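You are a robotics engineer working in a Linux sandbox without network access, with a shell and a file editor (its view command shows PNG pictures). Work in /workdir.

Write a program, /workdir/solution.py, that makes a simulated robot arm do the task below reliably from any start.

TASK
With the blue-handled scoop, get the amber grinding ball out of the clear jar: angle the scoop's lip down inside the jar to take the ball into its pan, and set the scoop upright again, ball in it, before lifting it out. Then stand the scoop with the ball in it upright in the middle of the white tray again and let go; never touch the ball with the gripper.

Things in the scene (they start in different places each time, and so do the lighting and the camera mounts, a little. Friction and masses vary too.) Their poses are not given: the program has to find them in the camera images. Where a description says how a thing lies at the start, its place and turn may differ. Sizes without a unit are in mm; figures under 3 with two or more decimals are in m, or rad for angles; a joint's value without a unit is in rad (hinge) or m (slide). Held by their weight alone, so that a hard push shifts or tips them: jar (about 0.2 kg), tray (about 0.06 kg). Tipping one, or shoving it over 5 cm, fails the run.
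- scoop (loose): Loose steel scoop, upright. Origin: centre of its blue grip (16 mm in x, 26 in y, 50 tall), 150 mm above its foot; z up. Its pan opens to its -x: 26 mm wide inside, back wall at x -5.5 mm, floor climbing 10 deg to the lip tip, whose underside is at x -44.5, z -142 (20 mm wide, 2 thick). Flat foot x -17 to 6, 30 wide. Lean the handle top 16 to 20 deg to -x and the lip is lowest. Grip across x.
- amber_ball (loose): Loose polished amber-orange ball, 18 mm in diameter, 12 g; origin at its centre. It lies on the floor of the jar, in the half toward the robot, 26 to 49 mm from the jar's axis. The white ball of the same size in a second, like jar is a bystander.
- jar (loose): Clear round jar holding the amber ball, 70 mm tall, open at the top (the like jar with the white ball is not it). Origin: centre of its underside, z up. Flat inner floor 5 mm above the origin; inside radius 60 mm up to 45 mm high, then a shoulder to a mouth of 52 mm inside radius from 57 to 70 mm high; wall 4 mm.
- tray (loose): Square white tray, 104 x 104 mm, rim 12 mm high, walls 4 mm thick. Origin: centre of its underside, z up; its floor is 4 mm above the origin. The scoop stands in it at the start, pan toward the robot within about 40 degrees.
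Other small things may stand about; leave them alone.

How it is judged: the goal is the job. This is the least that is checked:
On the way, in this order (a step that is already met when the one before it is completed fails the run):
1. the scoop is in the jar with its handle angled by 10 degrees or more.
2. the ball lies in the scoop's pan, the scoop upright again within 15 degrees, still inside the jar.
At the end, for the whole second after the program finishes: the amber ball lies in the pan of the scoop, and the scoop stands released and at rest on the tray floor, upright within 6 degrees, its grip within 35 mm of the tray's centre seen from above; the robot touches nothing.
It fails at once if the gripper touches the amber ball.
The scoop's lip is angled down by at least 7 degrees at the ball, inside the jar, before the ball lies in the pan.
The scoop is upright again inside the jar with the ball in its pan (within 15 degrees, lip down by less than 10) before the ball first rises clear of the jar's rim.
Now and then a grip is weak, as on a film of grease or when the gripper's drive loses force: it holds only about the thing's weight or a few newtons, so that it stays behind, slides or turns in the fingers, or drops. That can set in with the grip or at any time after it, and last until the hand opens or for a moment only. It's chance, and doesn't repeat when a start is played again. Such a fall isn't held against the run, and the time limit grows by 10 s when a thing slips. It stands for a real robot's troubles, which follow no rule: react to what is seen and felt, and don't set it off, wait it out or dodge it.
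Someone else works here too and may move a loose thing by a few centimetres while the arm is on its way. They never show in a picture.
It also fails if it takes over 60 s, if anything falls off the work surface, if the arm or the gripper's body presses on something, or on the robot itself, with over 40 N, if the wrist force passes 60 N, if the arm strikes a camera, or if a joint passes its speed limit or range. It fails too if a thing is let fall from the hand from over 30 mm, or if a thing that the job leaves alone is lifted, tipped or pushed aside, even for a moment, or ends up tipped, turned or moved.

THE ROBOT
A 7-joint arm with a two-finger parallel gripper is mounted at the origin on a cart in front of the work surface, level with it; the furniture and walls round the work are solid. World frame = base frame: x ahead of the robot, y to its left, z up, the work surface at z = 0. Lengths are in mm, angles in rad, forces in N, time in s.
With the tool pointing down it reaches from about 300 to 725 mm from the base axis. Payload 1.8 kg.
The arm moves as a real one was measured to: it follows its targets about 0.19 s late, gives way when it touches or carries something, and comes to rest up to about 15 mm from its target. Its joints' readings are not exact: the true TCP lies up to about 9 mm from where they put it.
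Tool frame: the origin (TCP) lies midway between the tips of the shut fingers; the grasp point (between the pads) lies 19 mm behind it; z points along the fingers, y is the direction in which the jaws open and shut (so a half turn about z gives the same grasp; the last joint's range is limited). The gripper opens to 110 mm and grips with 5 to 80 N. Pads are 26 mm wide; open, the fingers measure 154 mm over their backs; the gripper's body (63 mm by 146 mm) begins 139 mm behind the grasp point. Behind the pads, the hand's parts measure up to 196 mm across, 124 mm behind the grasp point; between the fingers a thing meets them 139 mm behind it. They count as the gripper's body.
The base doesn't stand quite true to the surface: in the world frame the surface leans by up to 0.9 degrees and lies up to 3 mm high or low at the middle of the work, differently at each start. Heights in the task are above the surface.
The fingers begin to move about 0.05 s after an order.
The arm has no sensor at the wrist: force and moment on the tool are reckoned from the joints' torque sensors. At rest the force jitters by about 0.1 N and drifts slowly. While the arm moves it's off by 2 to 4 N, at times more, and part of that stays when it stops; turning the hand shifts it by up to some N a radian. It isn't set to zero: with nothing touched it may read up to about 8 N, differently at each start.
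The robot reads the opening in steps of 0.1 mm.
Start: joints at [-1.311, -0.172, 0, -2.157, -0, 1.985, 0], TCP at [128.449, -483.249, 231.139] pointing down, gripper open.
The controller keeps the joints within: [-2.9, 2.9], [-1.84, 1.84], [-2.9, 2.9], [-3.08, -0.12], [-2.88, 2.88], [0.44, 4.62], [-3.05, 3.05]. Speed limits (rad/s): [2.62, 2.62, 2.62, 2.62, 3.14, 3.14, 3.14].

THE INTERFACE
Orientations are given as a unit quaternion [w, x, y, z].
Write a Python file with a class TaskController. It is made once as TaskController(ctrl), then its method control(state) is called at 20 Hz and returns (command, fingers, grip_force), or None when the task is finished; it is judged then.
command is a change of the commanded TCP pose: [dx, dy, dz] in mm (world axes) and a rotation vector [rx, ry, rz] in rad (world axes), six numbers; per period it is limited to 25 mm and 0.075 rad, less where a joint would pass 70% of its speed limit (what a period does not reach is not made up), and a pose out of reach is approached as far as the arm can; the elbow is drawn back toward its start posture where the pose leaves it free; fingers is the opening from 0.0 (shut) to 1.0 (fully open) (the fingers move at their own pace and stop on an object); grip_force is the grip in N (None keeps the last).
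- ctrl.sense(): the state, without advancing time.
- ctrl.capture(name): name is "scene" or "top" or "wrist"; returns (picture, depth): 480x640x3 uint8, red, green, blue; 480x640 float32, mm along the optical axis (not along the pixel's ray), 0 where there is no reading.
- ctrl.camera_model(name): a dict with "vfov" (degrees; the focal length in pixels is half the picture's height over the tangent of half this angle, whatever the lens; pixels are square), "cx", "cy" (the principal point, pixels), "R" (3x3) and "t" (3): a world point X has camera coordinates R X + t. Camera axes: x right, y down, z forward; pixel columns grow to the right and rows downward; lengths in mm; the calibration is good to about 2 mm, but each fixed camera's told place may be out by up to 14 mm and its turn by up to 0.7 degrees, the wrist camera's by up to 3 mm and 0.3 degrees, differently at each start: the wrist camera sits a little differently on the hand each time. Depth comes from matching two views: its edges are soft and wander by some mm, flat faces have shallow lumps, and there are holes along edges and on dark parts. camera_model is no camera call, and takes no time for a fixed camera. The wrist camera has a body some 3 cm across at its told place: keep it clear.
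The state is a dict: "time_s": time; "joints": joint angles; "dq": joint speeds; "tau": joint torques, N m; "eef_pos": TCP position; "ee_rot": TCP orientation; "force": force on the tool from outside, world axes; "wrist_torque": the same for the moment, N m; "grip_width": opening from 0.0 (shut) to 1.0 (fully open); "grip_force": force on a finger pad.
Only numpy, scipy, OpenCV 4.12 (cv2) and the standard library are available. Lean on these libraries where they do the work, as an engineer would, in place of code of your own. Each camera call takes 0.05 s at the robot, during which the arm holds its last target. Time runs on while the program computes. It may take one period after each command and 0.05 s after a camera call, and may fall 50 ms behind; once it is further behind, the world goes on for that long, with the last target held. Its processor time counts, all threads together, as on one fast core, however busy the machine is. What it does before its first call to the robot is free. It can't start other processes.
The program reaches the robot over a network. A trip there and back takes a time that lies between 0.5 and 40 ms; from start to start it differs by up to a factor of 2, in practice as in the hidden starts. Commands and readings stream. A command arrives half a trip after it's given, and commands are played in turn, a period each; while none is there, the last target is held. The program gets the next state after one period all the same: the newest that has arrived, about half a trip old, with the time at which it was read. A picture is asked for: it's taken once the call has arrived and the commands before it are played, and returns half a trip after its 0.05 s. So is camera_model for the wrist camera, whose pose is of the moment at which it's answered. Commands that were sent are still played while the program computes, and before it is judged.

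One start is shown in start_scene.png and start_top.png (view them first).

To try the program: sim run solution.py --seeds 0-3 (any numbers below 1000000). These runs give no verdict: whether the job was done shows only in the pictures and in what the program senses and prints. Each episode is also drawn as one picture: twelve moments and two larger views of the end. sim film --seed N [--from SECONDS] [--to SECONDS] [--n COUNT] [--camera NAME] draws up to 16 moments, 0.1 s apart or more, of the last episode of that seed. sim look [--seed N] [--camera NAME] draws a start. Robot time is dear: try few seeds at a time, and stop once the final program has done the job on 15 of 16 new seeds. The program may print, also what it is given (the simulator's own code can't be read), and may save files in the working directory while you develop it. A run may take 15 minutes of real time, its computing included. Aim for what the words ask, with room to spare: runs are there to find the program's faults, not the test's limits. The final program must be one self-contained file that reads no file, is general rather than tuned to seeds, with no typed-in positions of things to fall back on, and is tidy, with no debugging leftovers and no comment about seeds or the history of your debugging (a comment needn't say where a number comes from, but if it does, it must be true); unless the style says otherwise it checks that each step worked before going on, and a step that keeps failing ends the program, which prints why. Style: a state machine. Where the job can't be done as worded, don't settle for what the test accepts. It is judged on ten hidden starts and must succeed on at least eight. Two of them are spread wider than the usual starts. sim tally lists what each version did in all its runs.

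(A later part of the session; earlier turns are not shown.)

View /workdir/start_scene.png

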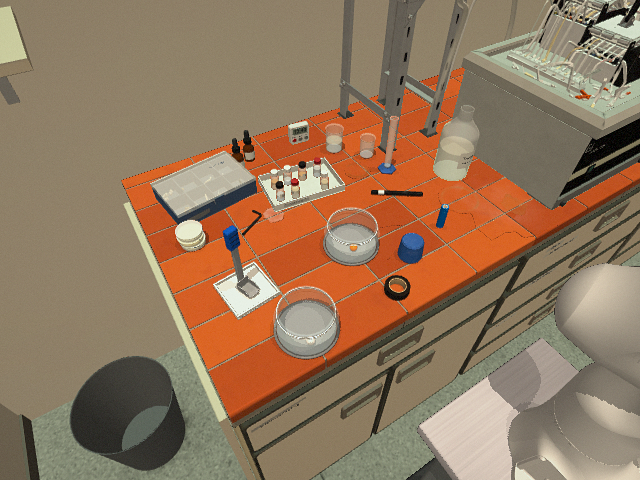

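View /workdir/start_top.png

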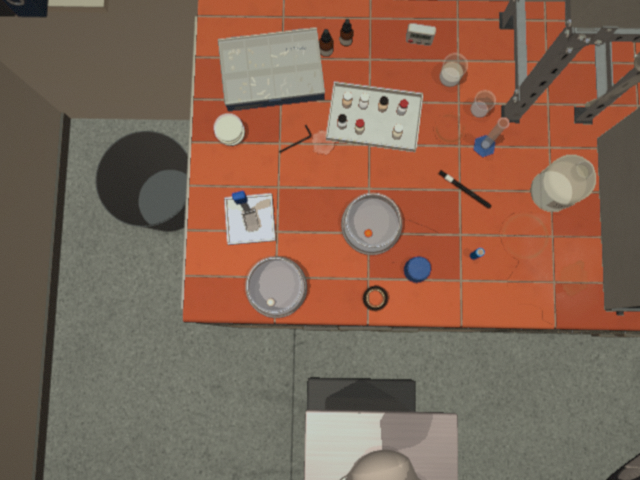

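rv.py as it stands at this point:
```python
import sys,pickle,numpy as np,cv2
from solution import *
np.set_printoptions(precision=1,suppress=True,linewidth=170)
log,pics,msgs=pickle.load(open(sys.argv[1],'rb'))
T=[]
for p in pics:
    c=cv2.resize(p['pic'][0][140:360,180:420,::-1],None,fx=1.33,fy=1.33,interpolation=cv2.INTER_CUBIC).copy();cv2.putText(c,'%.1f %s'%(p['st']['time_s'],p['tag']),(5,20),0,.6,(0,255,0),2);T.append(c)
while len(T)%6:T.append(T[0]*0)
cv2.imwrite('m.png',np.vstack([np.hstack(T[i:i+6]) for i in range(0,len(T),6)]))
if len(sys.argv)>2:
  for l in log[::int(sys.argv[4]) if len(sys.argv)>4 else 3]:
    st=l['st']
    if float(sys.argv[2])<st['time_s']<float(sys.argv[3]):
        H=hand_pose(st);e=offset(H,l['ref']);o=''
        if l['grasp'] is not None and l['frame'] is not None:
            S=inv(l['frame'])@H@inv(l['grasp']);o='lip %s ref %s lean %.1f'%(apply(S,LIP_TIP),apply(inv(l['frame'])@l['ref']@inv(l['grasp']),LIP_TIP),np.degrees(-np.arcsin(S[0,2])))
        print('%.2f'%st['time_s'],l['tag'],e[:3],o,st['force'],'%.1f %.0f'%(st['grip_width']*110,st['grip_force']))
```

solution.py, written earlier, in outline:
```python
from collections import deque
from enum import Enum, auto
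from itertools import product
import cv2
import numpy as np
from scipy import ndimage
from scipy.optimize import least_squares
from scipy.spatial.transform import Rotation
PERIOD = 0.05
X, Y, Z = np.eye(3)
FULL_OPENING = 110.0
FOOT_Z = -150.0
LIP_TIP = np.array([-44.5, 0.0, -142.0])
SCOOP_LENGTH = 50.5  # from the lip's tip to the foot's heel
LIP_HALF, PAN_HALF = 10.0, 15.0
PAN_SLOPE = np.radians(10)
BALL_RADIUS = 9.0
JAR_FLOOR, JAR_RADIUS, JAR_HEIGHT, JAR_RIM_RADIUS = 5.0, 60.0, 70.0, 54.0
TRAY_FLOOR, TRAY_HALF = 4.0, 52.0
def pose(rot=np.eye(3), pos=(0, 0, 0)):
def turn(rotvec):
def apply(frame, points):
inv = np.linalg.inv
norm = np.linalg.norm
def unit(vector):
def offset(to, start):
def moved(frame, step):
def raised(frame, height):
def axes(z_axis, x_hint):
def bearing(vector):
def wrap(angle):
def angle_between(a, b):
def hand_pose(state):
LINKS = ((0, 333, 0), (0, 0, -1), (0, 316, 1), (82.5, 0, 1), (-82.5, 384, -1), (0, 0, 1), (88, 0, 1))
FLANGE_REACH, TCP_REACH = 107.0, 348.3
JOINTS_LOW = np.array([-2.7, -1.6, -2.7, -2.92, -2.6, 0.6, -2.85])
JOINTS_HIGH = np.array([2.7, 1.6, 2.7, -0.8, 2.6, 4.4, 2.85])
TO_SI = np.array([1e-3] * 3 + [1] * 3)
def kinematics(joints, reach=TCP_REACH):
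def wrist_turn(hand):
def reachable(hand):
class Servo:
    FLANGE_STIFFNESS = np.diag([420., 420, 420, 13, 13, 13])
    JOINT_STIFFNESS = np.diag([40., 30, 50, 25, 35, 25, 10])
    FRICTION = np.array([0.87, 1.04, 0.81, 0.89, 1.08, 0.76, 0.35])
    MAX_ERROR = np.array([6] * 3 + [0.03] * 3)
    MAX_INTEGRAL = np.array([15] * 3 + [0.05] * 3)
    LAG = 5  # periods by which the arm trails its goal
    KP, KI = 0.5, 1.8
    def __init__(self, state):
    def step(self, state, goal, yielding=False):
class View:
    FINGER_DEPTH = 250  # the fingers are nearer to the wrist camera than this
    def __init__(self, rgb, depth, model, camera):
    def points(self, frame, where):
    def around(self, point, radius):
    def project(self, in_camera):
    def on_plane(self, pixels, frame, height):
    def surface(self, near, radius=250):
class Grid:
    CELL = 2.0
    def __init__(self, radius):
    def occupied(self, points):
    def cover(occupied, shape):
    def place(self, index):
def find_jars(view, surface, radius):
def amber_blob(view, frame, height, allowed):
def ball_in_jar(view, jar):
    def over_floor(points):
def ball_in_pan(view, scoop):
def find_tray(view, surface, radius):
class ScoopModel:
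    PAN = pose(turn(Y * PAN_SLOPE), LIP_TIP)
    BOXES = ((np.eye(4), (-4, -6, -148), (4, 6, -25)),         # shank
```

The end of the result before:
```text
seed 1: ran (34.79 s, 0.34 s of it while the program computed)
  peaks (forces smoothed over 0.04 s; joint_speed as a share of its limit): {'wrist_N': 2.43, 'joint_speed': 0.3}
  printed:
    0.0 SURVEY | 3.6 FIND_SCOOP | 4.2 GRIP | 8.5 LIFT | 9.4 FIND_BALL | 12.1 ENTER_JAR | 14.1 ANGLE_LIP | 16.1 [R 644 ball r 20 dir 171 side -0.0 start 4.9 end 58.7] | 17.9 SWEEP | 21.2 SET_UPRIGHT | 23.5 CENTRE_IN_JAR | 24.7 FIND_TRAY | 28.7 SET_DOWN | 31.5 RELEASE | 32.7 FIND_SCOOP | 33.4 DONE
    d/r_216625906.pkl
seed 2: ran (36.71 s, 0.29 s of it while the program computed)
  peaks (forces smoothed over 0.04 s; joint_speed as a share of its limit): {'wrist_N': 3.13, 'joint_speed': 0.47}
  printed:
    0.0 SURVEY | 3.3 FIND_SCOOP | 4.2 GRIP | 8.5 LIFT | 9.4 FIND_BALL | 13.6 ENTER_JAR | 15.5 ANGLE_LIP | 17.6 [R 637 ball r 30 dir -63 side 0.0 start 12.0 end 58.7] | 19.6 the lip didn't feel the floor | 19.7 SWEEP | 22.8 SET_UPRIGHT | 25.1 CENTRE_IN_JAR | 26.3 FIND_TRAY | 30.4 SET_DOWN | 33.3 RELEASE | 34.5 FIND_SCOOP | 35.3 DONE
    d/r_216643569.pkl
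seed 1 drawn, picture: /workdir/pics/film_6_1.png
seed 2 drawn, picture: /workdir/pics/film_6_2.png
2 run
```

```bash
cd /workdir; python3 rv.py d/r_216625906.pkl 16 25; python3 rv.py d/r_216625906.pkl 29.5 32.5 2; python3 rv.py d/r_216643569.pkl 17.5 26 2
```

View /workdir/m.png

View /workdir/pics/film_6_2.png

```text
16.15 ANGLE_LIP [-1.7 -1.9  0.3] lip [-6.  -7.2 29. ] ref [-3.6 -5.7 28.7] lean 18.2 [-6.4  3.6 -3.3] 13.0 80
16.30 ANGLE_LIP [-1.8 -1.3  0.4] lip [-5.9 -6.7 29.1] ref [-3.6 -5.7 28.7] lean 18.2 [-6.9  4.1 -3.2] 13.0 80
16.45 ANGLE_LIP [-0.1  2.2  1.7] lip [-3.1 -2.  28.4] ref [-3.8 -5.2 26.7] lean 18.5 [-5.3  3.8 -2.3] 13.0 80
16.60 ANGLE_LIP [0.6 3.1 1.4] lip [-2.5  0.4 23.5] ref [-4.1 -3.7 22.1] lean 18.6 [-5.5  4.8 -1.3] 13.0 80
16.75 ANGLE_LIP [-0.3  2.6 -0.2] lip [-4.3  1.4 16.4] ref [-4.4 -2.  16.6] lean 18.5 [-5.8  4.2 -1.8] 13.0 80
16.90 ANGLE_LIP [-1.1  2.6 -1.2] lip [-5.5  2.9 10.8] ref [-4.7 -0.6 11.9] lean 18.4 [-5.2  4.2 -2.8] 13.0 80
17.05 ANGLE_LIP [-0.9  1.4 -1.1] lip [-5.6  2.1  8.9] ref [-4.9 -0.  10. ] lean 18.4 [-5.8  4.  -1.7] 13.0 80
17.20 ANGLE_LIP [ 0.4 -0.5  0.5] lip [-4.5 -0.7  9.2] ref [-4.9  0.   8.7] lean 18.5 [-6.1  5.5 -2.2] 13.0 80
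17.35 ANGLE_LIP [ 0.9 -0.2  1.5] lip [-3.7 -0.4  8.8] ref [-4.9  0.   7.3] lean 18.6 [-5.8  5.1 -2.7] 13.0 80
17.50 ANGLE_LIP [ 0.7 -0.1  0.8] lip [-4.  -0.2  6.8] ref [-4.9  0.   6. ] lean 18.6 [-5.4  4.5 -2.4] 13.0 80
17.65 ANGLE_LIP [0.6 0.1 0.5] lip [-4.2  0.   5.1] ref [-4.9  0.1  4.6] lean 18.6 [-5.9  4.4 -1.5] 13.0 80
17.80 ANGLE_LIP [0.8 0.1 1.9] lip [-3.8  0.   5.1] ref [-4.9  0.1  3.3] lean 18.6 [-6.4  5.2 -0.9] 13.0 80
17.95 SWEEP [1.1 0.3 3.1] lip [-3.2  0.2  5. ] ref [-4.9  0.1  1.9] lean 18.7 [-6.7  5.   0.5] 13.0 80
18.10 SWEEP [ 1.1  0.3 -0.2] lip [-3.2  0.2  5.1] ref [-4.9 -0.   5.3] lean 18.7 [-5.8  5.  -1.6] 13.0 80
18.25 SWEEP [ 1.5  0.3 -0.2] lip [-3.4  0.1  5.1] ref [-5.4 -0.   5.3] lean 18.7 [-5.2  4.8 -1.3] 13.0 80
18.40 SWEEP [ 1.7  0.4 -0.1] lip [-4.8  0.1  5.2] ref [-6.9 -0.   5.3] lean 18.6 [-5.4  4.5 -1.6] 13.0 80
18.55 SWEEP [ 1.2  0.6 -0.1] lip [-7.8  0.5  5.2] ref [-9.3 -0.   5.3] lean 18.6 [-5.3  4.3 -2.3] 13.0 80
18.70 SWEEP [ 0.7  0.4 -0.1] lip [-11.6   0.1   5.2] ref [-12.4  -0.    5.3] lean 18.5 [-4.2  4.6 -2.2] 13.0 80
18.85 SWEEP [ 0.4 -0.  -0.1] lip [-15.9  -0.2   5.3] ref [-16.1  -0.    5.3] lean 18.4 [-3.7  3.5 -2.6] 13.0 80
19.00 SWEEP [ 0.7 -0.3 -0. ] lip [-19.8  -0.7   5.3] ref [-20.2  -0.    5.3] lean 18.4 [-3.9  2.9 -2.2] 13.0 80
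19.15 SWEEP [ 0.7  0.3 -0. ] lip [-24.   -0.    5.3] ref [-24.7  -0.    5.3] lean 18.5 [-4.9  3.2 -2.3] 13.0 80
19.30 SWEEP [0.7 0.1 0.1] lip [-28.7  -0.2   5.4] ref [-29.4  -0.    5.3] lean 18.5 [-3.8  4.  -3. ] 13.0 80
19.45 SWEEP [ 0.6 -0.1  0.1] lip [-33.6  -0.4   5.4] ref [-34.1   0.    5.3] lean 18.5 [-4.   3.  -2.7] 13.0 80
19.60 SWEEP [ 0.4 -0.1  0.2] lip [-38.4  -0.2   5.5] ref [-38.8  -0.    5.3] lean 18.5 [-4.5  3.7 -2.4] 13.0 80
19.75 SWEEP [ 0.3 -0.4  0.2] lip [-43.1  -0.6   5.5] ref [-43.3  -0.    5.3] lean 18.5 [-5.6  3.3 -3. ] 13.0 80
19.90 SWEEP [ 0.2 -0.3  0.2] lip [-47.3  -0.5   5.6] ref [-47.4  -0.    5.3] lean 18.5 [-4.5  3.3 -3.2] 13.0 80
20.05 SWEEP [ 0.1 -0.6  0.3] lip [-51.3  -0.7   5.6] ref [-51.1  -0.    5.3] lean 18.5 [-5.2  3.4 -3.2] 13.0 80
20.20 SWEEP [-0.2 -0.8  0.3] lip [-54.8  -0.8   5.6] ref [-54.2  -0.    5.3] lean 18.4 [-5.   4.3 -2.4] 13.0 80
20.35 SWEEP [-0.4 -0.9  0.3] lip [-57.4  -0.8   5.7] ref [-56.6  -0.    5.3] lean 18.4 [-5.   4.4 -3.9] 13.0 80
20.50 SWEEP [-0.6 -1.2  0.3] lip [-59.1  -1.    5.7] ref [-58.1  -0.    5.3] lean 18.4 [-4.  4. -4.] 13.0 80
20.65 SWEEP [-0.2 -1.   0.3] lip [-59.2  -1.    5.7] ref [-58.7  -0.    5.3] lean 18.4 [-3.7  3.8 -3.4] 13.0 80
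20.80 SWEEP [-0.2 -1.   0.3] lip [-59.2  -1.    5.7] ref [-58.7  -0.    5.3] lean 18.4 [-3.8  3.6 -3.2] 13.0 80
20.95 SWEEP [-0.2 -1.   0.3] lip [-59.2  -0.9   5.7] ref [-58.7  -0.    5.3] lean 18.4 [-3.8  3.5 -3.3] 13.0 80
21.10 SET_UPRIGHT [-0.2 -1.   0.3] lip [-59.2   0.3   5.6] ref [-58.7   1.1   5.3] lean 18.4 [-3.7  3.4 -3.2] 13.0 80
21.39 SET_UPRIGHT [-0.2 -0.9  0.3] lip [-59.2   0.4   5.7] ref [-58.7   1.1   5.3] lean 18.4 [-3.7  3.5 -3.1] 13.0 80
21.54 SET_UPRIGHT [-0.4 -0.8  0.3] lip [-59.1   0.5   5.7] ref [-58.7   1.1   5.4] lean 18.4 [-3.9  3.5 -3. ] 13.0 80
21.69 SET_UPRIGHT [-1.3 -0.6 -0.1] lip [-59.6   0.8   5.7] ref [-58.6   1.1   5.9] lean 17.9 [-4.9  3.4 -3.2] 13.0 80
21.84 SET_UPRIGHT [-2.6 -1.  -0.5] lip [-61.2   0.6   6.2] ref [-58.6   1.    6.7] lean 16.7 [-4.7  4.8 -2.7] 13.0 80
21.99 SET_UPRIGHT [-3.1 -0.8  0. ] lip [-61.6   0.7   7.8] ref [-58.6   0.9   7.8] lean 15.3 [-6.1  3.4 -4.7] 13.0 80
22.14 SET_UPRIGHT [-3.1  0.1  0.9] lip [-61.3   1.5  10. ] ref [-58.5   0.8   9.1] lean 13.6 [-5.7  4.1 -3.6] 13.0 80
22.29 SET_UPRIGHT [-3.   0.   1.1] lip [-61.1   1.3  11.6] ref [-58.5   0.7  10.5] lean 11.8 [-5.5  3.6 -2.4] 13.0 80
22.44 SET_UPRIGHT [-2.9 -0.2  0.9] lip [-61.    0.9  12.9] ref [-58.4   0.6  12. ] lean 9.8 [-5.9  3.6 -2.6] 13.0 80
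22.59 SET_UPRIGHT [-2.8  0.1  0.7] lip [-60.7   1.1  14.2] ref [-58.4   0.5  13.6] lean 7.7 [-6.   5.  -1.5] 13.0 80
22.74 SET_UPRIGHT [-2.6  0.5  0.7] lip [-60.5   1.4  15.7] ref [-58.3   0.3  15.1] lean 5.8 [-4.6  4.3 -2.8] 13.0 80
22.89 SET_UPRIGHT [-2.4  0.7  0.5] lip [-60.3   1.5  16.9] ref [-58.3   0.2  16.4] lean 3.9 [-4.6  5.1 -1.8] 13.0 80
23.04 SET_UPRIGHT [-2.1  0.9  0.1] lip [-60.    1.6  17.7] ref [-58.2   0.1  17.6] lean 2.3 [-6.8  5.4 -1.4] 13.0 80
23.19 SET_UPRIGHT [-1.3  1.3 -0.4] lip [-59.3   1.8  18.2] ref [-58.2   0.1  18.5] lean 1.1 [-5.2  5.2 -1.9] 13.0 80
23.34 SET_UPRIGHT [ 0.2  1.6 -0.7] lip [-57.5   1.6  18.4] ref [-58.2   0.   19.1] lean 0.3 [-5.5  4.1 -2. ] 13.0 80
23.49 CENTRE_IN_JAR [ 1.7  2.  -1. ] lip [-56.    1.6  18.3] ref [-58.2  -0.   19.3] lean 0.1 [-3.6  5.  -1.8] 13.0 80
23.64 CENTRE_IN_JAR [ 1.6  2.  -0.9] lip [-56.    1.5  18.3] ref [-58.2  -0.   19.3] lean 0.1 [-4.8  4.7 -2. ] 13.0 80
23.79 CENTRE_IN_JAR [ 0.5  1.2 -1. ] lip [-56.2   1.   19. ] ref [-56.9  -0.   20. ] lean -0.0 [-4.8  4.5 -2.7] 13.0 80
23.94 CENTRE_IN_JAR [-2.3 -0.3 -0.2] lip [-53.9  -0.1  22.9] ref [-51.3  -0.   23. ] lean -0.2 [-4.6  4.8 -4. ] 13.0 80
24.09 CENTRE_IN_JAR [-2.8 -1.1  1.1] lip [-46.3  -0.8  28.6] ref [-43.2  -0.   27.4] lean -0.0 [-6.3  3.2 -3.9] 13.0 80
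24.24 CENTRE_IN_JAR [-1.9 -1.3  1.5] lip [-36.7  -1.1  33.4] ref [-34.7  -0.   31.9] lean 0.1 [-5.3  4.2 -1.4] 13.0 80
24.39 CENTRE_IN_JAR [-0.7 -0.6  0.6] lip [-28.7  -0.7  36.1] ref [-28.   -0.   35.5] lean 0.0 [-5.8  5.1 -3.3] 13.0 80
24.54 CENTRE_IN_JAR [ 1.2  0.6 -0.3] lip [-23.8   0.1  36.6] ref [-25.2  -0.   37. ] lean 0.1 [-4.1  4.5 -3. ] 13.0 80
24.77 FIND_TRAY [ 1.4  0.7 -0.4] lip [-23.6  -0.6  36.6] ref [-25.2  -0.7  37. ] lean 0.1 [-4.9  4.4 -2.8] 13.0 80
24.93 FIND_TRAY [ 1.4  0.7 -0.4] lip [-23.6  -0.6  36.6] ref [-25.2  -0.7  37. ] lean 0.1 [-4.9  4.4 -3. ] 13.0 80
29.53 SET_DOWN [ 0.7 -0.7 -0.8] lip [-134.8 -220.    31.5] ref [-135.4 -219.    32.4] lean -0.5 [-2.3  5.  -1.5] 13.0 80
29.63 SET_DOWN [ 0.3 -1.2 -2.3] lip [-135.6 -220.2   21.7] ref [-135.4 -218.9   24. ] lean -0.6 [-2.8  4.  -1.8] 13.0 80
29.73 SET_DOWN [ 0.2 -0.6 -2.7] lip [-135.7 -219.7   15.7] ref [-135.4 -218.9   18.3] lean -0.7 [-3.6  3.7 -2.8] 13.0 80
29.83 SET_DOWN [-0.   0.1 -2.6] lip [-135.9 -218.9   13.7] ref [-135.5 -218.8   16.1] lean -0.7 [-4.3  4.3 -2.7] 13.0 80
29.93 SET_DOWN [ 0.2  0.1 -1.9] lip [-135.5 -219.    14.3] ref [-135.5 -218.8   16.1] lean -0.7 [-3.6  4.5 -2.5] 13.0 80
30.03 SET_DOWN [ 0.5 -0.5 -0.9] lip [-135.1 -219.6   15.2] ref [-135.5 -218.8   16.1] lean -0.6 [-3.8  4.3 -2.2] 13.0 80
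30.13 SET_DOWN [ 0.6 -0.8 -0.6] lip [-135.  -220.    15.2] ref [-135.5 -219.    15.9] lean -0.5 [-4.2  4.3 -2.4] 13.0 80
30.32 SET_DOWN [ 0.6  0.2 -0.7] lip [-134.8 -219.1   15.2] ref [-135.5 -219.    15.9] lean -0.5 [-4.4  5.  -2.9] 13.0 80
30.42 SET_DOWN [ 0.6  0.4 -0.7] lip [-134.7 -218.9   15.2] ref [-135.5 -219.    15.9] lean -0.5 [-3.6  5.6 -2.5] 13.0 80
30.52 SET_DOWN [ 0.7 -0.2  0.1] lip [-134.8 -219.2   15.2] ref [-135.5 -218.8   15.1] lean -0.5 [-3.   6.1 -2.4] 13.0 80
30.62 SET_DOWN [ 0.6 -0.8  0.9] lip [-135.  -219.7   15.1] ref [-135.5 -218.8   14.2] lean -0.5 [-3.1  5.7 -2.5] 13.0 80
30.72 SET_DOWN [ 0.5 -0.6  1.3] lip [-135.  -219.5   14.6] ref [-135.5 -218.8   13.3] lean -0.5 [-3.1  6.1 -2.5] 13.0 80
30.82 SET_DOWN [0.3 0.2 1.3] lip [-135.  -218.8   13.6] ref [-135.5 -218.8   12.4] lean -0.5 [-2.5  5.5 -2.1] 13.0 80
30.92 SET_DOWN [-0.1  0.6  1.2] lip [-135.3 -218.3   12.6] ref [-135.5 -218.8   11.5] lean -0.5 [-2.3  5.2 -2.3] 13.0 80
31.02 SET_DOWN [-0.2  0.2  1.1] lip [-135.6 -218.6   11.7] ref [-135.5 -218.8   10.6] lean -0.5 [-2.5  4.8 -1.9] 13.0 80
31.12 SET_DOWN [ 0.2 -0.4  1. ] lip [-135.3 -219.2   10.7] ref [-135.5 -218.8    9.7] lean -0.5 [-2.8  5.2 -1.9] 13.0 80
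31.22 SET_DOWN [ 0.4 -0.5  1.5] lip [-135.  -219.3   10.2] ref [-135.5 -218.8    8.8] lean -0.5 [-3.8  5.1  1.2] 13.0 80
31.32 SET_DOWN [ 0.5 -0.1  2.4] lip [-134.8 -219.    10.2] ref [-135.5 -218.8    7.9] lean -0.5 [-3.8  4.3  0.3] 13.0 80
31.42 SET_DOWN [0.5 0.1 0.1] lip [-134.9 -218.8   10.3] ref [-135.5 -218.8   10.3] lean -0.5 [-3.3  4.5 -1.3] 13.0 80
31.52 RELEASE [0.5 0.3 0.1]  [-3.5  4.2 -1.3] 13.0 80
31.62 RELEASE [0.4 0.3 0.1]  [-3.9  4.6 -0.1] 27.3 0
31.72 RELEASE [0.4 0.3 0.1]  [-4.1  4.5 -0.6] 58.7 0
31.82 RELEASE [0.4 0.3 0.1]  [-4.2  4.6 -0.6] 65.1 0
31.92 RELEASE [0.4 0.3 0.1]  [-4.2  4.8 -0.9] 65.8 0
32.02 RELEASE [0.4 0.4 0.1]  [-4.1  5.  -0.6] 65.9 0
32.12 RELEASE [0.4 0.4 0.2]  [-3.9  4.8 -1.4] 65.9 0
32.22 RELEASE [-0.4  0.5 -0.8]  [-4.   4.3 -2. ] 65.9 0
32.32 RELEASE [-0.9  0.7 -2.7]  [-3.7  5.2 -2.4] 65.9 0
32.42 RELEASE [-0.5  1.  -3.3]  [-3.7  5.8 -1.4] 65.9 0
17.63 ANGLE_LIP [ 2.1  0.3 -0.3] lip [-12.6  -4.3  28.7] ref [-11.9  -1.9  29.1] lean 18.3 [-1.3  0.8 -6.2] 14.3 49
17.73 ANGLE_LIP [ 2.   0.4 -0.3] lip [-12.6  -4.2  28.8] ref [-11.9  -1.9  29.1] lean 18.3 [-1.2  1.  -6.1] 14.3 49
17.83 ANGLE_LIP [ 1.5  0.6 -0. ] lip [-12.1  -3.7  28.8] ref [-11.9  -1.9  28.9] lean 18.3 [-1.1  0.9 -5.7] 14.3 49
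17.93 ANGLE_LIP [1.4 0.3 0.8] lip [-12.5  -3.   27.9] ref [-11.9  -1.7  27.1] lean 18.3 [-1.5  1.  -5.7] 14.3 49
18.03 ANGLE_LIP [ 1.7 -0.8  1.6] lip [-14.   -2.4  25.7] ref [-11.9  -1.4  24.1] lean 18.2 [-0.3  0.5 -4. ] 14.3 49
18.13 ANGLE_LIP [ 2.2 -1.7  1.6] lip [-15.   -2.1  22.1] ref [-11.9  -1.1  20.5] lean 18.2 [-0.8  1.9 -3.8] 14.3 49
18.23 ANGLE_LIP [ 2.3 -2.2  0.8] lip [-15.5  -1.6  17.5] ref [-12.   -0.7  16.7] lean 18.3 [-0.5  1.9 -3. ] 14.3 49
18.33 ANGLE_LIP [ 1.9 -2.2 -0.4] lip [-15.2  -0.7  12.9] ref [-12.   -0.3  13.3] lean 18.3 [-0.9  1.6 -4.4] 14.3 49
18.43 ANGLE_LIP [ 0.9 -1.3 -1.4] lip [-13.9   0.2   9.5] ref [-12.   -0.1  10.9] lean 18.3 [-1.5  1.2 -4.1] 14.3 49
18.53 ANGLE_LIP [-0.4 -0.3 -1.8] lip [-12.    0.9   8.3] ref [-12.   0.  10.] lean 18.5 [-1.2  0.9 -5.2] 14.3 49
18.63 ANGLE_LIP [-0.8  0.1 -0.8] lip [-11.3   1.    8.3] ref [-12.    0.    9.1] lean 18.6 [-1.1  1.4 -5.4] 14.3 49
18.73 ANGLE_LIP [-0.6 -0.   0.1] lip [-11.5   0.8   8.3] ref [-12.    0.    8.2] lean 18.6 [-1.2  1.2 -5.4] 14.3 49
18.83 ANGLE_LIP [0.1 0.1 0.9] lip [-12.   -0.1   8.2] ref [-11.9   0.    7.3] lean 18.5 [-1.1  1.6 -4.5] 14.3 49
18.93 ANGLE_LIP [0.5 0.7 1.1] lip [-11.7  -1.    7.5] ref [-11.9   0.    6.4] lean 18.5 [-0.9  1.6 -4.5] 14.3 49
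19.03 ANGLE_LIP [-0.  1.  1.] lip [-10.9  -0.6   6.5] ref [-11.9   0.1   5.5] lean 18.6 [-1.6  1.9 -4.8] 14.3 49
19.13 ANGLE_LIP [-1.   0.7  1. ] lip [-10.6   0.6   5.6] ref [-11.9   0.1   4.6] lean 18.6 [-1.6  1.9 -5.4] 14.3 49
19.23 ANGLE_LIP [-0.8  0.5  1.4] lip [-10.8   0.5   5.1] ref [-11.9   0.1   3.7] lean 18.6 [-1.2  2.1 -5.3] 14.3 49
19.33 ANGLE_LIP [-0.2  0.8  1.9] lip [-11.   -0.5   4.7] ref [-11.8   0.1   2.8] lean 18.6 [-1.   1.8 -4.9] 14.3 49
19.43 ANGLE_LIP [-0.1  0.9  1.8] lip [-11.   -0.6   3.8] ref [-11.8   0.1   1.9] lean 18.5 [-0.6  1.8 -5. ] 14.3 49
19.53 ANGLE_LIP [-0.7  0.3  1.5] lip [-11.3   0.6   2.5] ref [-11.8   0.1   1. ] lean 18.5 [-1.   1.5 -5.2] 14.3 49
19.73 SWEEP [-0.7  0.6  1.6] lip [-10.6   0.    2.5] ref [-11.8  -0.    0.9] lean 18.7 [-1.5  1.1 -5.3] 14.3 49
19.83 SWEEP [-0.7  0.5  1.6] lip [-10.7   0.1   2.6] ref [-11.8  -0.    0.9] lean 18.7 [-1.3  1.4 -5.3] 14.3 49
19.93 SWEEP [-1.  -0.9  0.9] lip [-12.3   1.4   2.3] ref [-11.8  -0.    1.4] lean 18.4 [-0.6  2.  -4.9] 14.3 49
20.03 SWEEP [-1.2 -1.1 -0.2] lip [-12.7   1.9   2.6] ref [-12.    0.    2.8] lean 18.3 [-0.9  2.1 -6.2] 14.3 49
20.13 SWEEP [-1.1  0.2  0.1] lip [-11.7   0.8   2.9] ref [-12.3   0.    2.8] lean 18.4 [-1.6  1.5 -6.6] 14.3 49
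20.23 SWEEP [-1.1  0.8  0.3] lip [-11.7   0.4   3.1] ref [-13.1   0.    2.8] lean 18.5 [-1.7  1.7 -6.7] 14.3 49
20.33 SWEEP [-1.  -0.   0.3] lip [-13.9   1.    3.1] ref [-14.4   0.    2.8] lean 18.5 [-1.8  1.4 -5.9] 14.3 49
20.43 SWEEP [-1.  -0.6  0.2] lip [-16.2   1.3   3. ] ref [-16.1   0.    2.8] lean 18.4 [-1.5  1.5 -6. ] 14.3 49
20.53 SWEEP [-0.9 -0.6  0.3] lip [-18.2   1.3   3. ] ref [-18.1   0.    2.8] lean 18.5 [-0.9  1.1 -6.5] 14.3 49
20.63 SWEEP [-1.  -0.6  0.3] lip [-20.5   1.3   3.1] ref [-20.5   0.    2.8] lean 18.5 [-1.4  1.7 -5.6] 14.3 49
20.73 SWEEP [-1.1 -1.   0.2] lip [-23.6   1.8   3. ] ref [-23.2   0.    2.8] lean 18.4 [-2.5  1.2 -6. ] 14.3 49
20.83 SWEEP [-1.1 -0.6  0.3] lip [-26.1   1.5   3. ] ref [-26.    0.    2.8] lean 18.4 [-2.1  1.4 -5.5] 14.3 49
20.93 SWEEP [-1.1 -0.   0.4] lip [-28.5   1.1   3.2] ref [-29.    0.    2.8] lean 18.5 [-2.   2.6 -5.4] 14.3 49
21.03 SWEEP [-1.1 -0.4  0.4] lip [-32.    1.3   3.2] ref [-32.1   0.    2.8] lean 18.5 [-0.9  3.3 -5.9] 14.3 49
21.13 SWEEP [-1.1 -0.8  0.3] lip [-35.6   1.5   3.1] ref [-35.3   0.    2.8] lean 18.4 [-1.5  2.9 -5.4] 14.3 49
21.23 SWEEP [-0.9 -0.6  0.3] lip [-38.6   1.2   3.1] ref [-38.5   0.    2.8] lean 18.5 [-2.5  2.1 -5.2] 14.3 49
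21.33 SWEEP [-0.9 -0.6  0.3] lip [-41.7   1.2   3.1] ref [-41.6   0.    2.8] lean 18.5 [-1.8  2.3 -5.8] 14.3 49
21.43 SWEEP [-1.3 -0.5  0.1] lip [-44.4   1.6   2.9] ref [-44.6   0.    2.8] lean 18.5 [-1.1  2.4 -6.2] 14.3 49
21.53 SWEEP [-1.1 -0.1 -0.1] lip [-47.    1.2   2.7] ref [-47.5   0.    2.8] lean 18.5 [-1.4  2.1 -5. ] 14.3 49
21.63 SWEEP [-0.6  0.2 -0.1] lip [-49.6   0.5   2.7] ref [-50.1   0.    2.8] lean 18.5 [-1.3  0.7 -4.8] 14.3 49
21.73 SWEEP [-0.3 -0.4 -0. ] lip [-52.8   0.5   2.7] ref [-52.5   0.    2.8] lean 18.5 [-2.   1.7 -4.6] 14.3 49
21.83 SWEEP [-0.  -0.6  0. ] lip [-55.2   0.5   2.8] ref [-54.6   0.    2.8] lean 18.4 [-1.   0.9 -5.7] 14.3 49
21.93 SWEEP [-0.4  0.3  0.1] lip [-55.6   0.3   2.9] ref [-56.3   0.    2.8] lean 18.6 [-1.4  0.3 -5.6] 14.3 49
22.03 SWEEP [-0.7  1.  -0. ] lip [-55.9   0.2   2.8] ref [-57.6   0.    2.8] lean 18.7 [-2.   0.3 -5.5] 14.3 49
22.13 SWEEP [-0.4  1.  -0.3] lip [-57.1   0.    2.5] ref [-58.4   0.    2.8] lean 18.6 [-1.   1.1 -5.2] 14.3 49
22.23 SWEEP [-0.4  1.2 -0.2] lip [-57.3  -0.1   2.6] ref [-58.7   0.    2.8] lean 18.6 [-1.3  1.3 -5.1] 14.3 49
22.33 SWEEP [-0.3  1.4 -0.1] lip [-57.   -0.4   2.7] ref [-58.7   0.    2.8] lean 18.6 [-1.   1.2 -5.3] 14.3 49
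22.43 SWEEP [-0.3  1.2 -0.1] lip [-57.2  -0.3   2.7] ref [-58.7   0.    2.8] lean 18.6 [-1.3  0.7 -5.3] 14.3 49
22.53 SWEEP [-0.3  1.2 -0.1] lip [-57.2  -0.3   2.7] ref [-58.7   0.    2.8] lean 18.6 [-1.4  0.6 -5.5] 14.3 49
22.63 SWEEP [-0.3  1.2 -0.1] lip [-57.1  -0.3   2.7] ref [-58.7   0.    2.8] lean 18.6 [-1.5  0.7 -5.5] 14.3 49
22.88 SET_UPRIGHT [-0.3  1.2 -0. ] lip [-57.1  -0.4   2.5] ref [-58.6  -0.1   2.5] lean 18.6 [-1.3  0.6 -5.5] 14.3 49
22.98 SET_UPRIGHT [-0.3  1.2 -0. ] lip [-57.1  -0.4   2.5] ref [-58.6  -0.1   2.5] lean 18.6 [-1.4  0.8 -5.4] 14.3 49
23.08 SET_UPRIGHT [-0.3  0.8 -0.2] lip [-57.5  -0.1   2.4] ref [-58.6  -0.1   2.6] lean 18.6 [-1.6  1.1 -4.9] 14.3 49
23.18 SET_UPRIGHT [ 0.6 -1.7 -1. ] lip [-60.6   0.7   1.8] ref [-58.6  -0.1   2.8] lean 18.1 [-1.8  1.5 -4.7] 14.3 49
23.28 SET_UPRIGHT [ 2.1 -3.9 -1.9] lip [-63.6   0.7   1.2] ref [-58.5  -0.1   3.1] lean 17.5 [-2.3  1.8 -4.2] 14.3 49
23.38 SET_UPRIGHT [ 3.2 -4.3 -2.2] lip [-64.2  -0.1   1.3] ref [-58.5  -0.1   3.6] lean 16.9 [-2.2  1.5 -4.7] 14.3 49
23.48 SET_UPRIGHT [ 4.1 -3.7 -2.3] lip [-64.   -1.2   1.9] ref [-58.5  -0.1   4.3] lean 16.1 [-1.9 -0.9 -4.6] 14.3 49
23.58 SET_UPRIGHT [ 4.9 -2.8 -2. ] lip [-63.7  -2.4   2.9] ref [-58.5  -0.1   5. ] lean 15.1 [-1.7  0.1 -5.1] 14.3 49
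23.68 SET_UPRIGHT [ 5.4 -1.9 -1.4] lip [-63.3  -3.5   4.4] ref [-58.5  -0.1   5.9] lean 13.9 [-1.   0.  -5.4] 14.3 49
23.78 SET_UPRIGHT [ 5.5 -1.2 -0.6] lip [-62.8  -4.1   6.1] ref [-58.4  -0.1   6.8] lean 12.7 [-2.1 -0.3 -4.8] 14.3 49
23.88 SET_UPRIGHT [ 5.  -0.8 -0.1] lip [-62.   -3.9   7.7] ref [-58.4  -0.1   7.8] lean 11.4 [-0.2  0.  -3.3] 14.3 49
23.98 SET_UPRIGHT [ 4.2 -0.6  0.1] lip [-61.2  -3.3   8.8] ref [-58.3  -0.1   8.8] lean 10.2 [-0.5  1.3 -5.3] 14.3 49
24.08 SET_UPRIGHT [ 3.5 -0.4 -0. ] lip [-60.5  -2.7   9.7] ref [-58.3  -0.    9.8] lean 8.9 [-0.4  0.7 -4. ] 14.3 49
24.18 SET_UPRIGHT [ 2.9 -0.1 -0.3] lip [-59.8  -2.4  10.4] ref [-58.3  -0.   10.8] lean 7.6 [ 0.4  1.  -5.2] 14.3 49
24.28 SET_UPRIGHT [ 2.4  0.4 -0.5] lip [-59.   -2.3  11.3] ref [-58.2  -0.   11.8] lean 6.3 [-0.5 -0.5 -5.7] 14.3 49
24.38 SET_UPRIGHT [ 1.9  1.  -0.4] lip [-58.3  -2.1  12.3] ref [-58.2  -0.   12.8] lean 5.1 [-0.4 -0.2 -5.5] 14.3 49
24.48 SET_UPRIGHT [ 1.4  1.2 -0.2] lip [-57.8  -1.8  13.5] ref [-58.2  -0.   13.7] lean 3.9 [-0.8  0.6 -6. ] 14.3 49
24.58 SET_UPRIGHT [0.8 1.1 0.2] lip [-57.6  -1.2  14.6] ref [-58.1  -0.   14.5] lean 2.8 [-0.4  0.2 -4.8] 14.3 49
24.68 SET_UPRIGHT [0.2 0.9 0.4] lip [-57.5  -0.6  15.5] ref [-58.1  -0.   15.2] lean 1.9 [ 0.1 -0.2 -5.3] 14.3 49
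24.78 SET_UPRIGHT [-0.4  0.7  0.5] lip [-57.3  -0.   16.2] ref [-58.1  -0.   15.7] lean 1.1 [-1.5  0.1 -5.1] 14.3 49
24.88 SET_UPRIGHT [-0.9  0.8  0.5] lip [-57.    0.4  16.7] ref [-58.1  -0.   16.2] lean 0.5 [-0.6 -0.1 -4.4] 14.3 49
24.98 SET_UPRIGHT [-1.4  1.   0.4] lip [-56.5   0.7  16.9] ref [-58.1  -0.   16.4] lean 0.1 [-0.2 -0.3 -5. ] 14.3 49
25.08 CENTRE_IN_JAR [-1.7  1.3  0.4] lip [-56.    0.8  17. ] ref [-58.1   0.   16.5] lean 0.0 [ 0.2  0.4 -6.2] 14.3 49
25.18 CENTRE_IN_JAR [-1.7  0.8  0.4] lip [-56.5   1.1  17. ] ref [-58.1   0.   16.5] lean 0.0 [ 0.1  0.6 -6.6] 14.3 49
25.28 CENTRE_IN_JAR [-1.6 -0.4  0.4] lip [-57.6   1.8  17. ] ref [-58.1   0.   16.5] lean -0.0 [-0.6  0.8 -7.1] 14.3 49
25.38 CENTRE_IN_JAR [-0.9 -1.3 -0.3] lip [-57.5   1.6  17.1] ref [-56.8  -0.   17.3] lean -0.0 [-1.1  0.1 -7.1] 14.3 49
25.48 CENTRE_IN_JAR [ 0.5 -1.6 -1.2] lip [-55.2   0.4  18.2] ref [-53.5  -0.   19.4] lean -0.1 [-2.   0.1 -5.9] 14.3 49
25.58 CENTRE_IN_JAR [ 1.3 -0.9 -1.8] lip [-50.2  -0.7  20.6] ref [-48.7  -0.   22.4] lean -0.1 [-0.  -0.1 -6.2] 14.3 49
25.68 CENTRE_IN_JAR [ 1.5  0.1 -1.6] lip [-43.9  -1.3  24.3] ref [-43.1  -0.   25.9] lean -0.1 [-1.2 -0.3 -6.9] 14.3 49
25.78 CENTRE_IN_JAR [ 1.2  0.7 -0.7] lip [-37.6  -1.4  28.8] ref [-37.4  -0.   29.5] lean -0.1 [ 0.2  1.1 -5.8] 14.3 49
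25.88 CENTRE_IN_JAR [0.8 0.8 0.5] lip [-32.2  -1.2  33.4] ref [-32.1  -0.   32.7] lean -0.2 [-0.7  0.5 -5.3] 14.3 49
25.98 CENTRE_IN_JAR [0.2 0.8 1.4] lip [-27.7  -0.8  36.9] ref [-28.   -0.   35.3] lean -0.1 [ 0.   1.4 -5.3] 14.3 49
```

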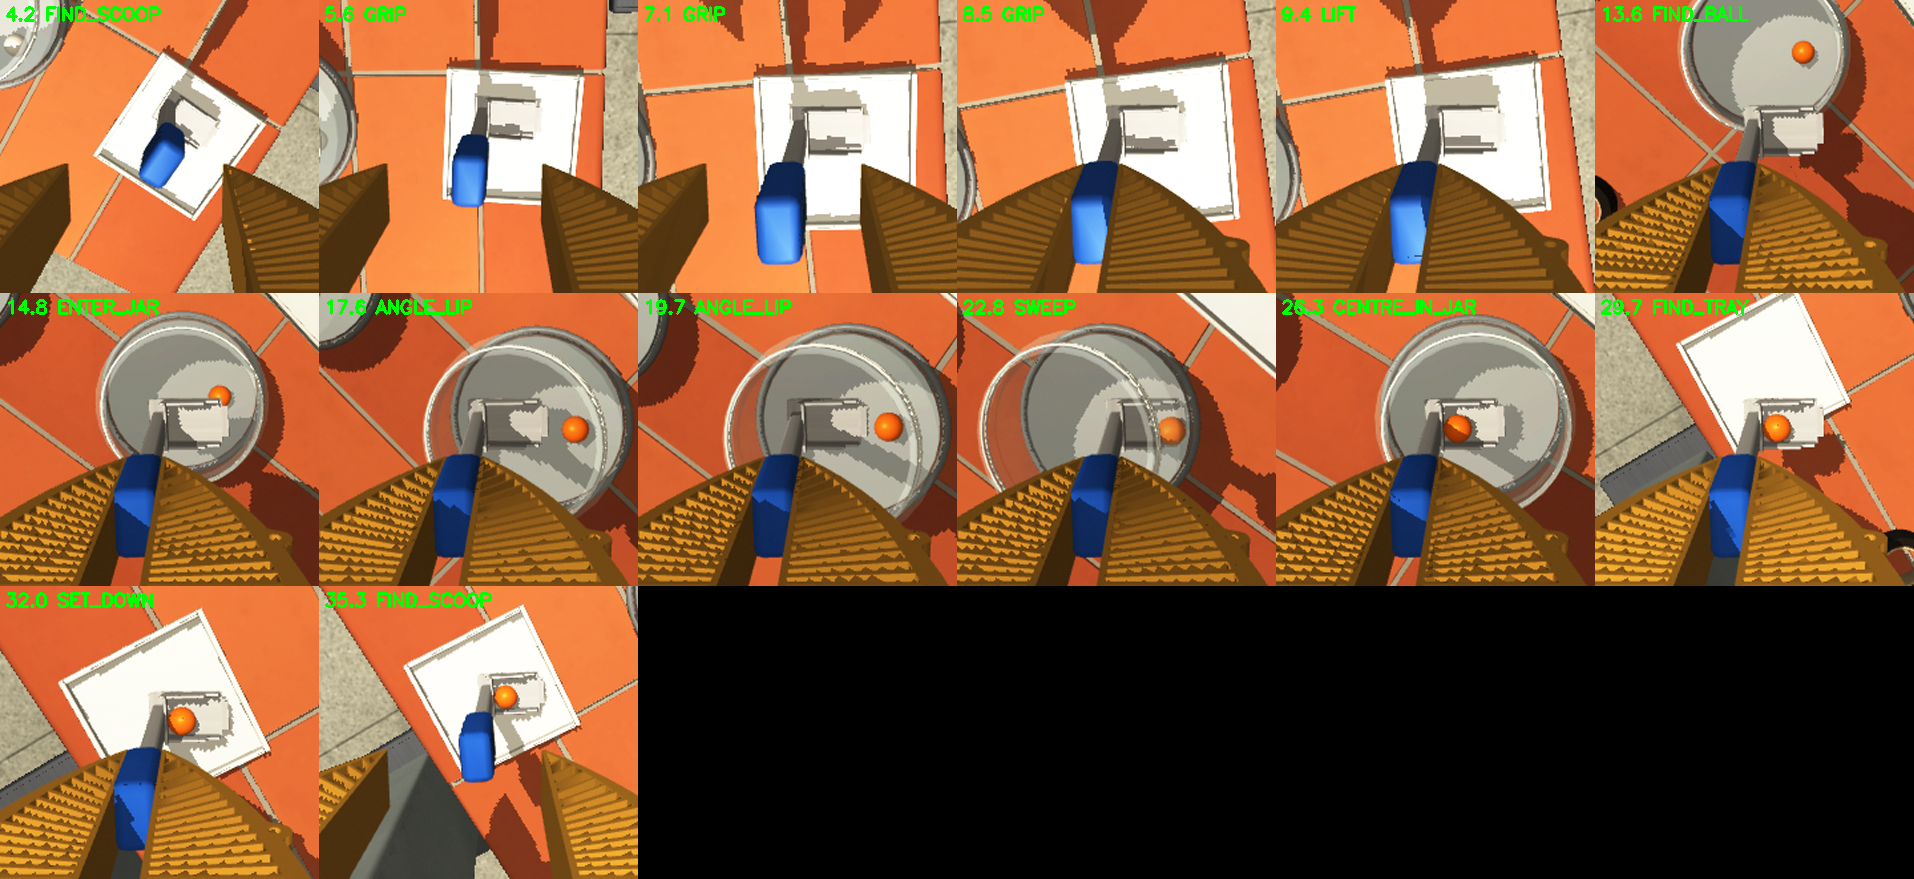

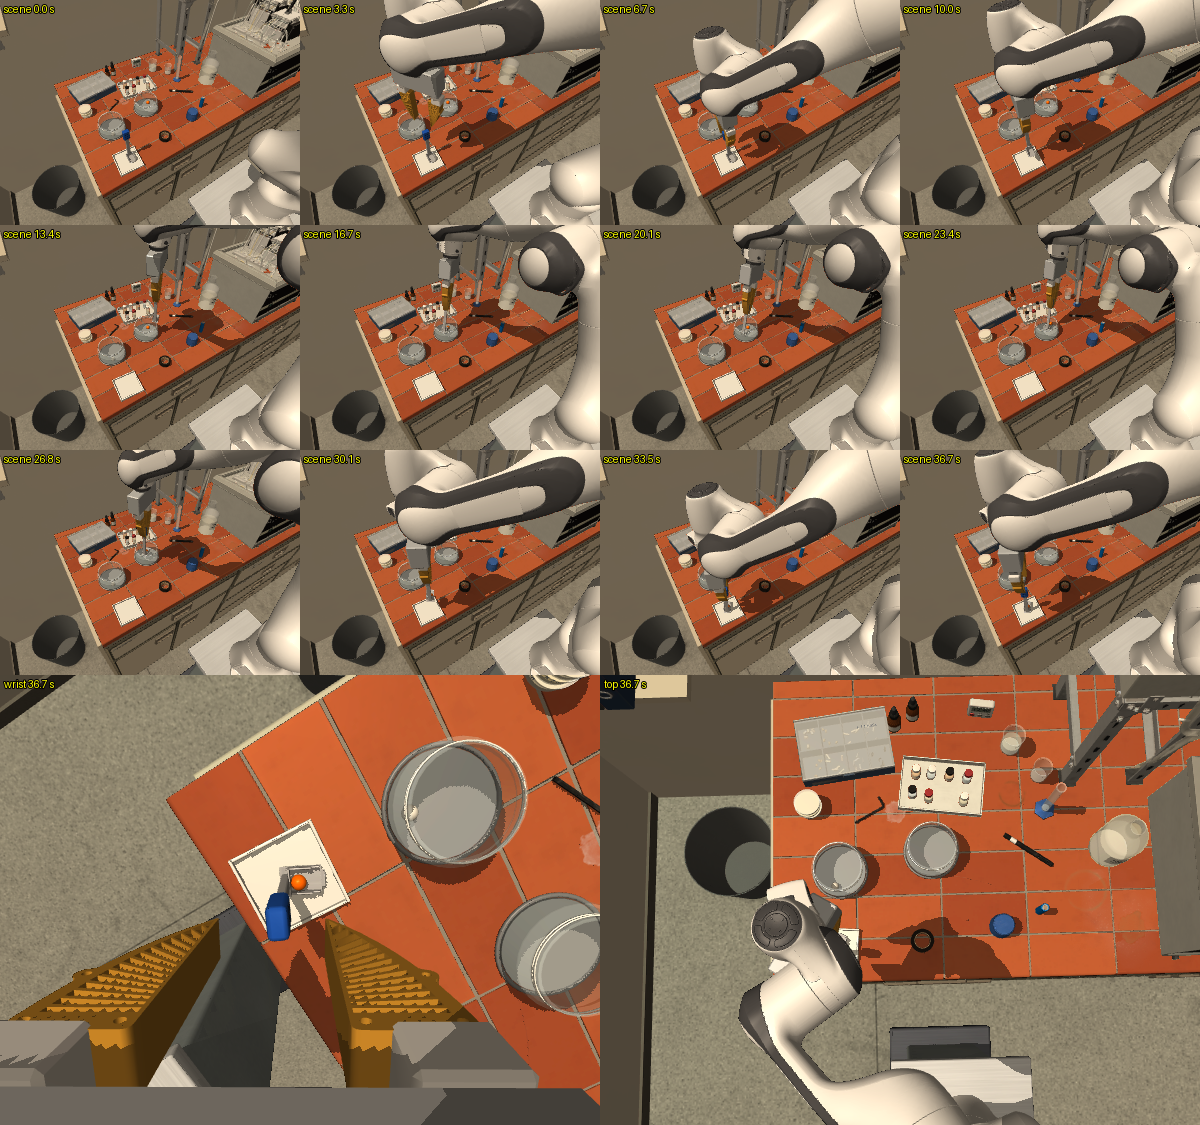

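```bash
cd /workdir; export OMP_NUM_THREADS=1 OPENBLAS_NUM_THREADS=1; cat > an.py <<'E'
import sys,pickle,numpy as np
from solution import *
np.set_printoptions(precision=1,suppress=True,linewidth=190)
sm=ScoopModel()
for f in sys.argv[1:]:
    log,pics,msgs=pickle.load(open(f,'rb'));print(f)
    prev=None
    for l in log:
        st=l['st'];c=(round(st['grip_width']*110,1),round(st['grip_force']))
        if l['grasp'] is not None and c!=prev:print('  grip %.2f'%st['time_s'],l['tag'],c)
        prev=c
    for p in pics:
        v=View(*p['pic'],p['lens'],p['cam']);H=hand_pose(p['st']);o=[]
        if p['grasp'] is None:continue
        S=sm.find_held(v,H@inv(p['grasp']))
        if S is None:print('%.1f'%p['st']['time_s'],p['tag'],'none');continue
        G=inv(S)@H;o+=['G',G[:3,3],'%.1f'%np.degrees(G[1,2]),'sc %.2f'%sm.score(v,S[None])[0]]
        js=find_jars(v,v.surface(p['jar'][:3,3]),70) if p['tag'] not in('GRIP','LIFT','FIND_TRAY','SET_DOWN') else []
        if js:
            J=js[0];P=v.points(J,v.around(J[:3,3],60)&~v.orange);fl=P[(norm(P[:,:2],axis=1)<50)&(abs(P[:,2]-5)<4)]
            lip=apply(inv(J)@S,LIP_TIP);b=ball_in_jar(v,J)
            o+=['jar',J[:3,3],np.degrees(J[:2,2]),'floor %.1f'%np.median(fl[:,2]),'lip r %.1f h %.1f'%(norm(lip[:2]),lip[2]),'ball',None if b is None else ('%.1f'%norm(b[:2]),LIP_TIP-apply(inv(S)@J,b))]
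        print('%.1f'%p['st']['time_s'],p['tag'],*o)
E
python3 an.py d/r_216625906.pkl d/r_216643569.pkl
```

```text
d/r_216625906.pkl
  grip 8.57 LIFT (15.8, 3)
  grip 8.62 LIFT (15.7, 3)
  grip 8.72 LIFT (15.8, 3)
  grip 8.92 LIFT (13.1, 80)
  grip 8.97 LIFT (13.0, 80)
8.5 GRIP G [  2.3   1.2 -25.6] -0.3 sc 0.83
9.4 LIFT G [  2.3   1.2 -23.9] -0.4 sc 0.85
12.1 FIND_BALL G [  2.4   1.  -24. ] -0.5 sc 0.84 jar [603.6 225.4   4.1] [-0.4  1. ] floor 5.4 lip r 65.4 h 86.3 ball ('20.5', array([-38.5, -27.7,  72.5]))
13.3 ENTER_JAR G [  2.4   1.  -23.9] -0.5 sc 0.84 jar [604.6 225.9   4.8] [-0.5  0.9] floor 5.5 lip r 25.5 h 94.4 ball ('20.9', array([-4.7, -5.3, 80.3]))
16.1 ANGLE_LIP G [  2.4   1.3 -23.9] -0.4 sc 0.83 jar [601.1 231.6   5. ] [-0.4  0.5] floor 5.4 lip r 9.3 h 29.1 ball ('19.9', array([18.6, -5.1,  9.6]))
21.2 SWEEP G [  2.4   1.  -23.9] -0.8 sc 0.70 jar [598.7 232.7   5.4] [-0.3  0.5] floor 5.3 lip r 57.2 h 5.2 ball ('52.2', array([-7.7,  2.9, -6.7]))
24.7 CENTRE_IN_JAR G [  2.4   1.2 -23.9] -0.6 sc 0.80
28.1 FIND_TRAY G [  2.4   1.  -24. ] -0.5 sc 0.79
30.2 SET_DOWN G [  2.3   1.1 -23.8] -0.5 sc 0.78
d/r_216643569.pkl
8.5 GRIP G [  0.3   0.5 -26. ] 0.8 sc 0.85
9.4 LIFT G [  0.3   0.4 -25.8] 0.8 sc 0.85
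13.6 FIND_BALL G [  0.3   0.4 -25.9] 0.8 sc 0.84 jar [634.8  46.4   3.5] [-1.1  0.7] floor 5.4 lip r 60.3 h 103.4 ball ('29.0', array([-9.1, 41.7, 90. ]))
14.8 ENTER_JAR G [  0.3   0.3 -25.8] 0.8 sc 0.84 jar [635.5  47.5   4.5] [-1.2  0.6] floor 5.4 lip r 29.4 h 94.7 ball ('30.4', array([ 0.8,  4.2, 80.7]))
17.6 ANGLE_LIP G [  0.3   0.4 -26. ] 0.7 sc 0.84
19.7 ANGLE_LIP G [  0.3   0.4 -25.9] 0.8 sc 0.85 jar [631.9  45.7   1.5] [-0.7  0.8] floor 5.5 lip r 11.7 h 5.5 ball ('28.1', array([ 13.3,  -0.3, -13.4]))
22.8 SWEEP G [  0.3   0.5 -25.7] 0.8 sc 0.67 jar [633.3  43.1   0.3] [-0.7  0.9] floor 5.4 lip r 54.7 h 6.7 ball ('48.3', array([-8.3, -4.9, -4.9]))
26.3 CENTRE_IN_JAR G [  0.3   0.4 -25.8] 0.9 sc 0.77
29.7 FIND_TRAY G [  0.3   0.4 -25.9] 0.8 sc 0.78
32.0 SET_DOWN G [  0.3   0.4 -25.9] 0.8 sc 0.78
```

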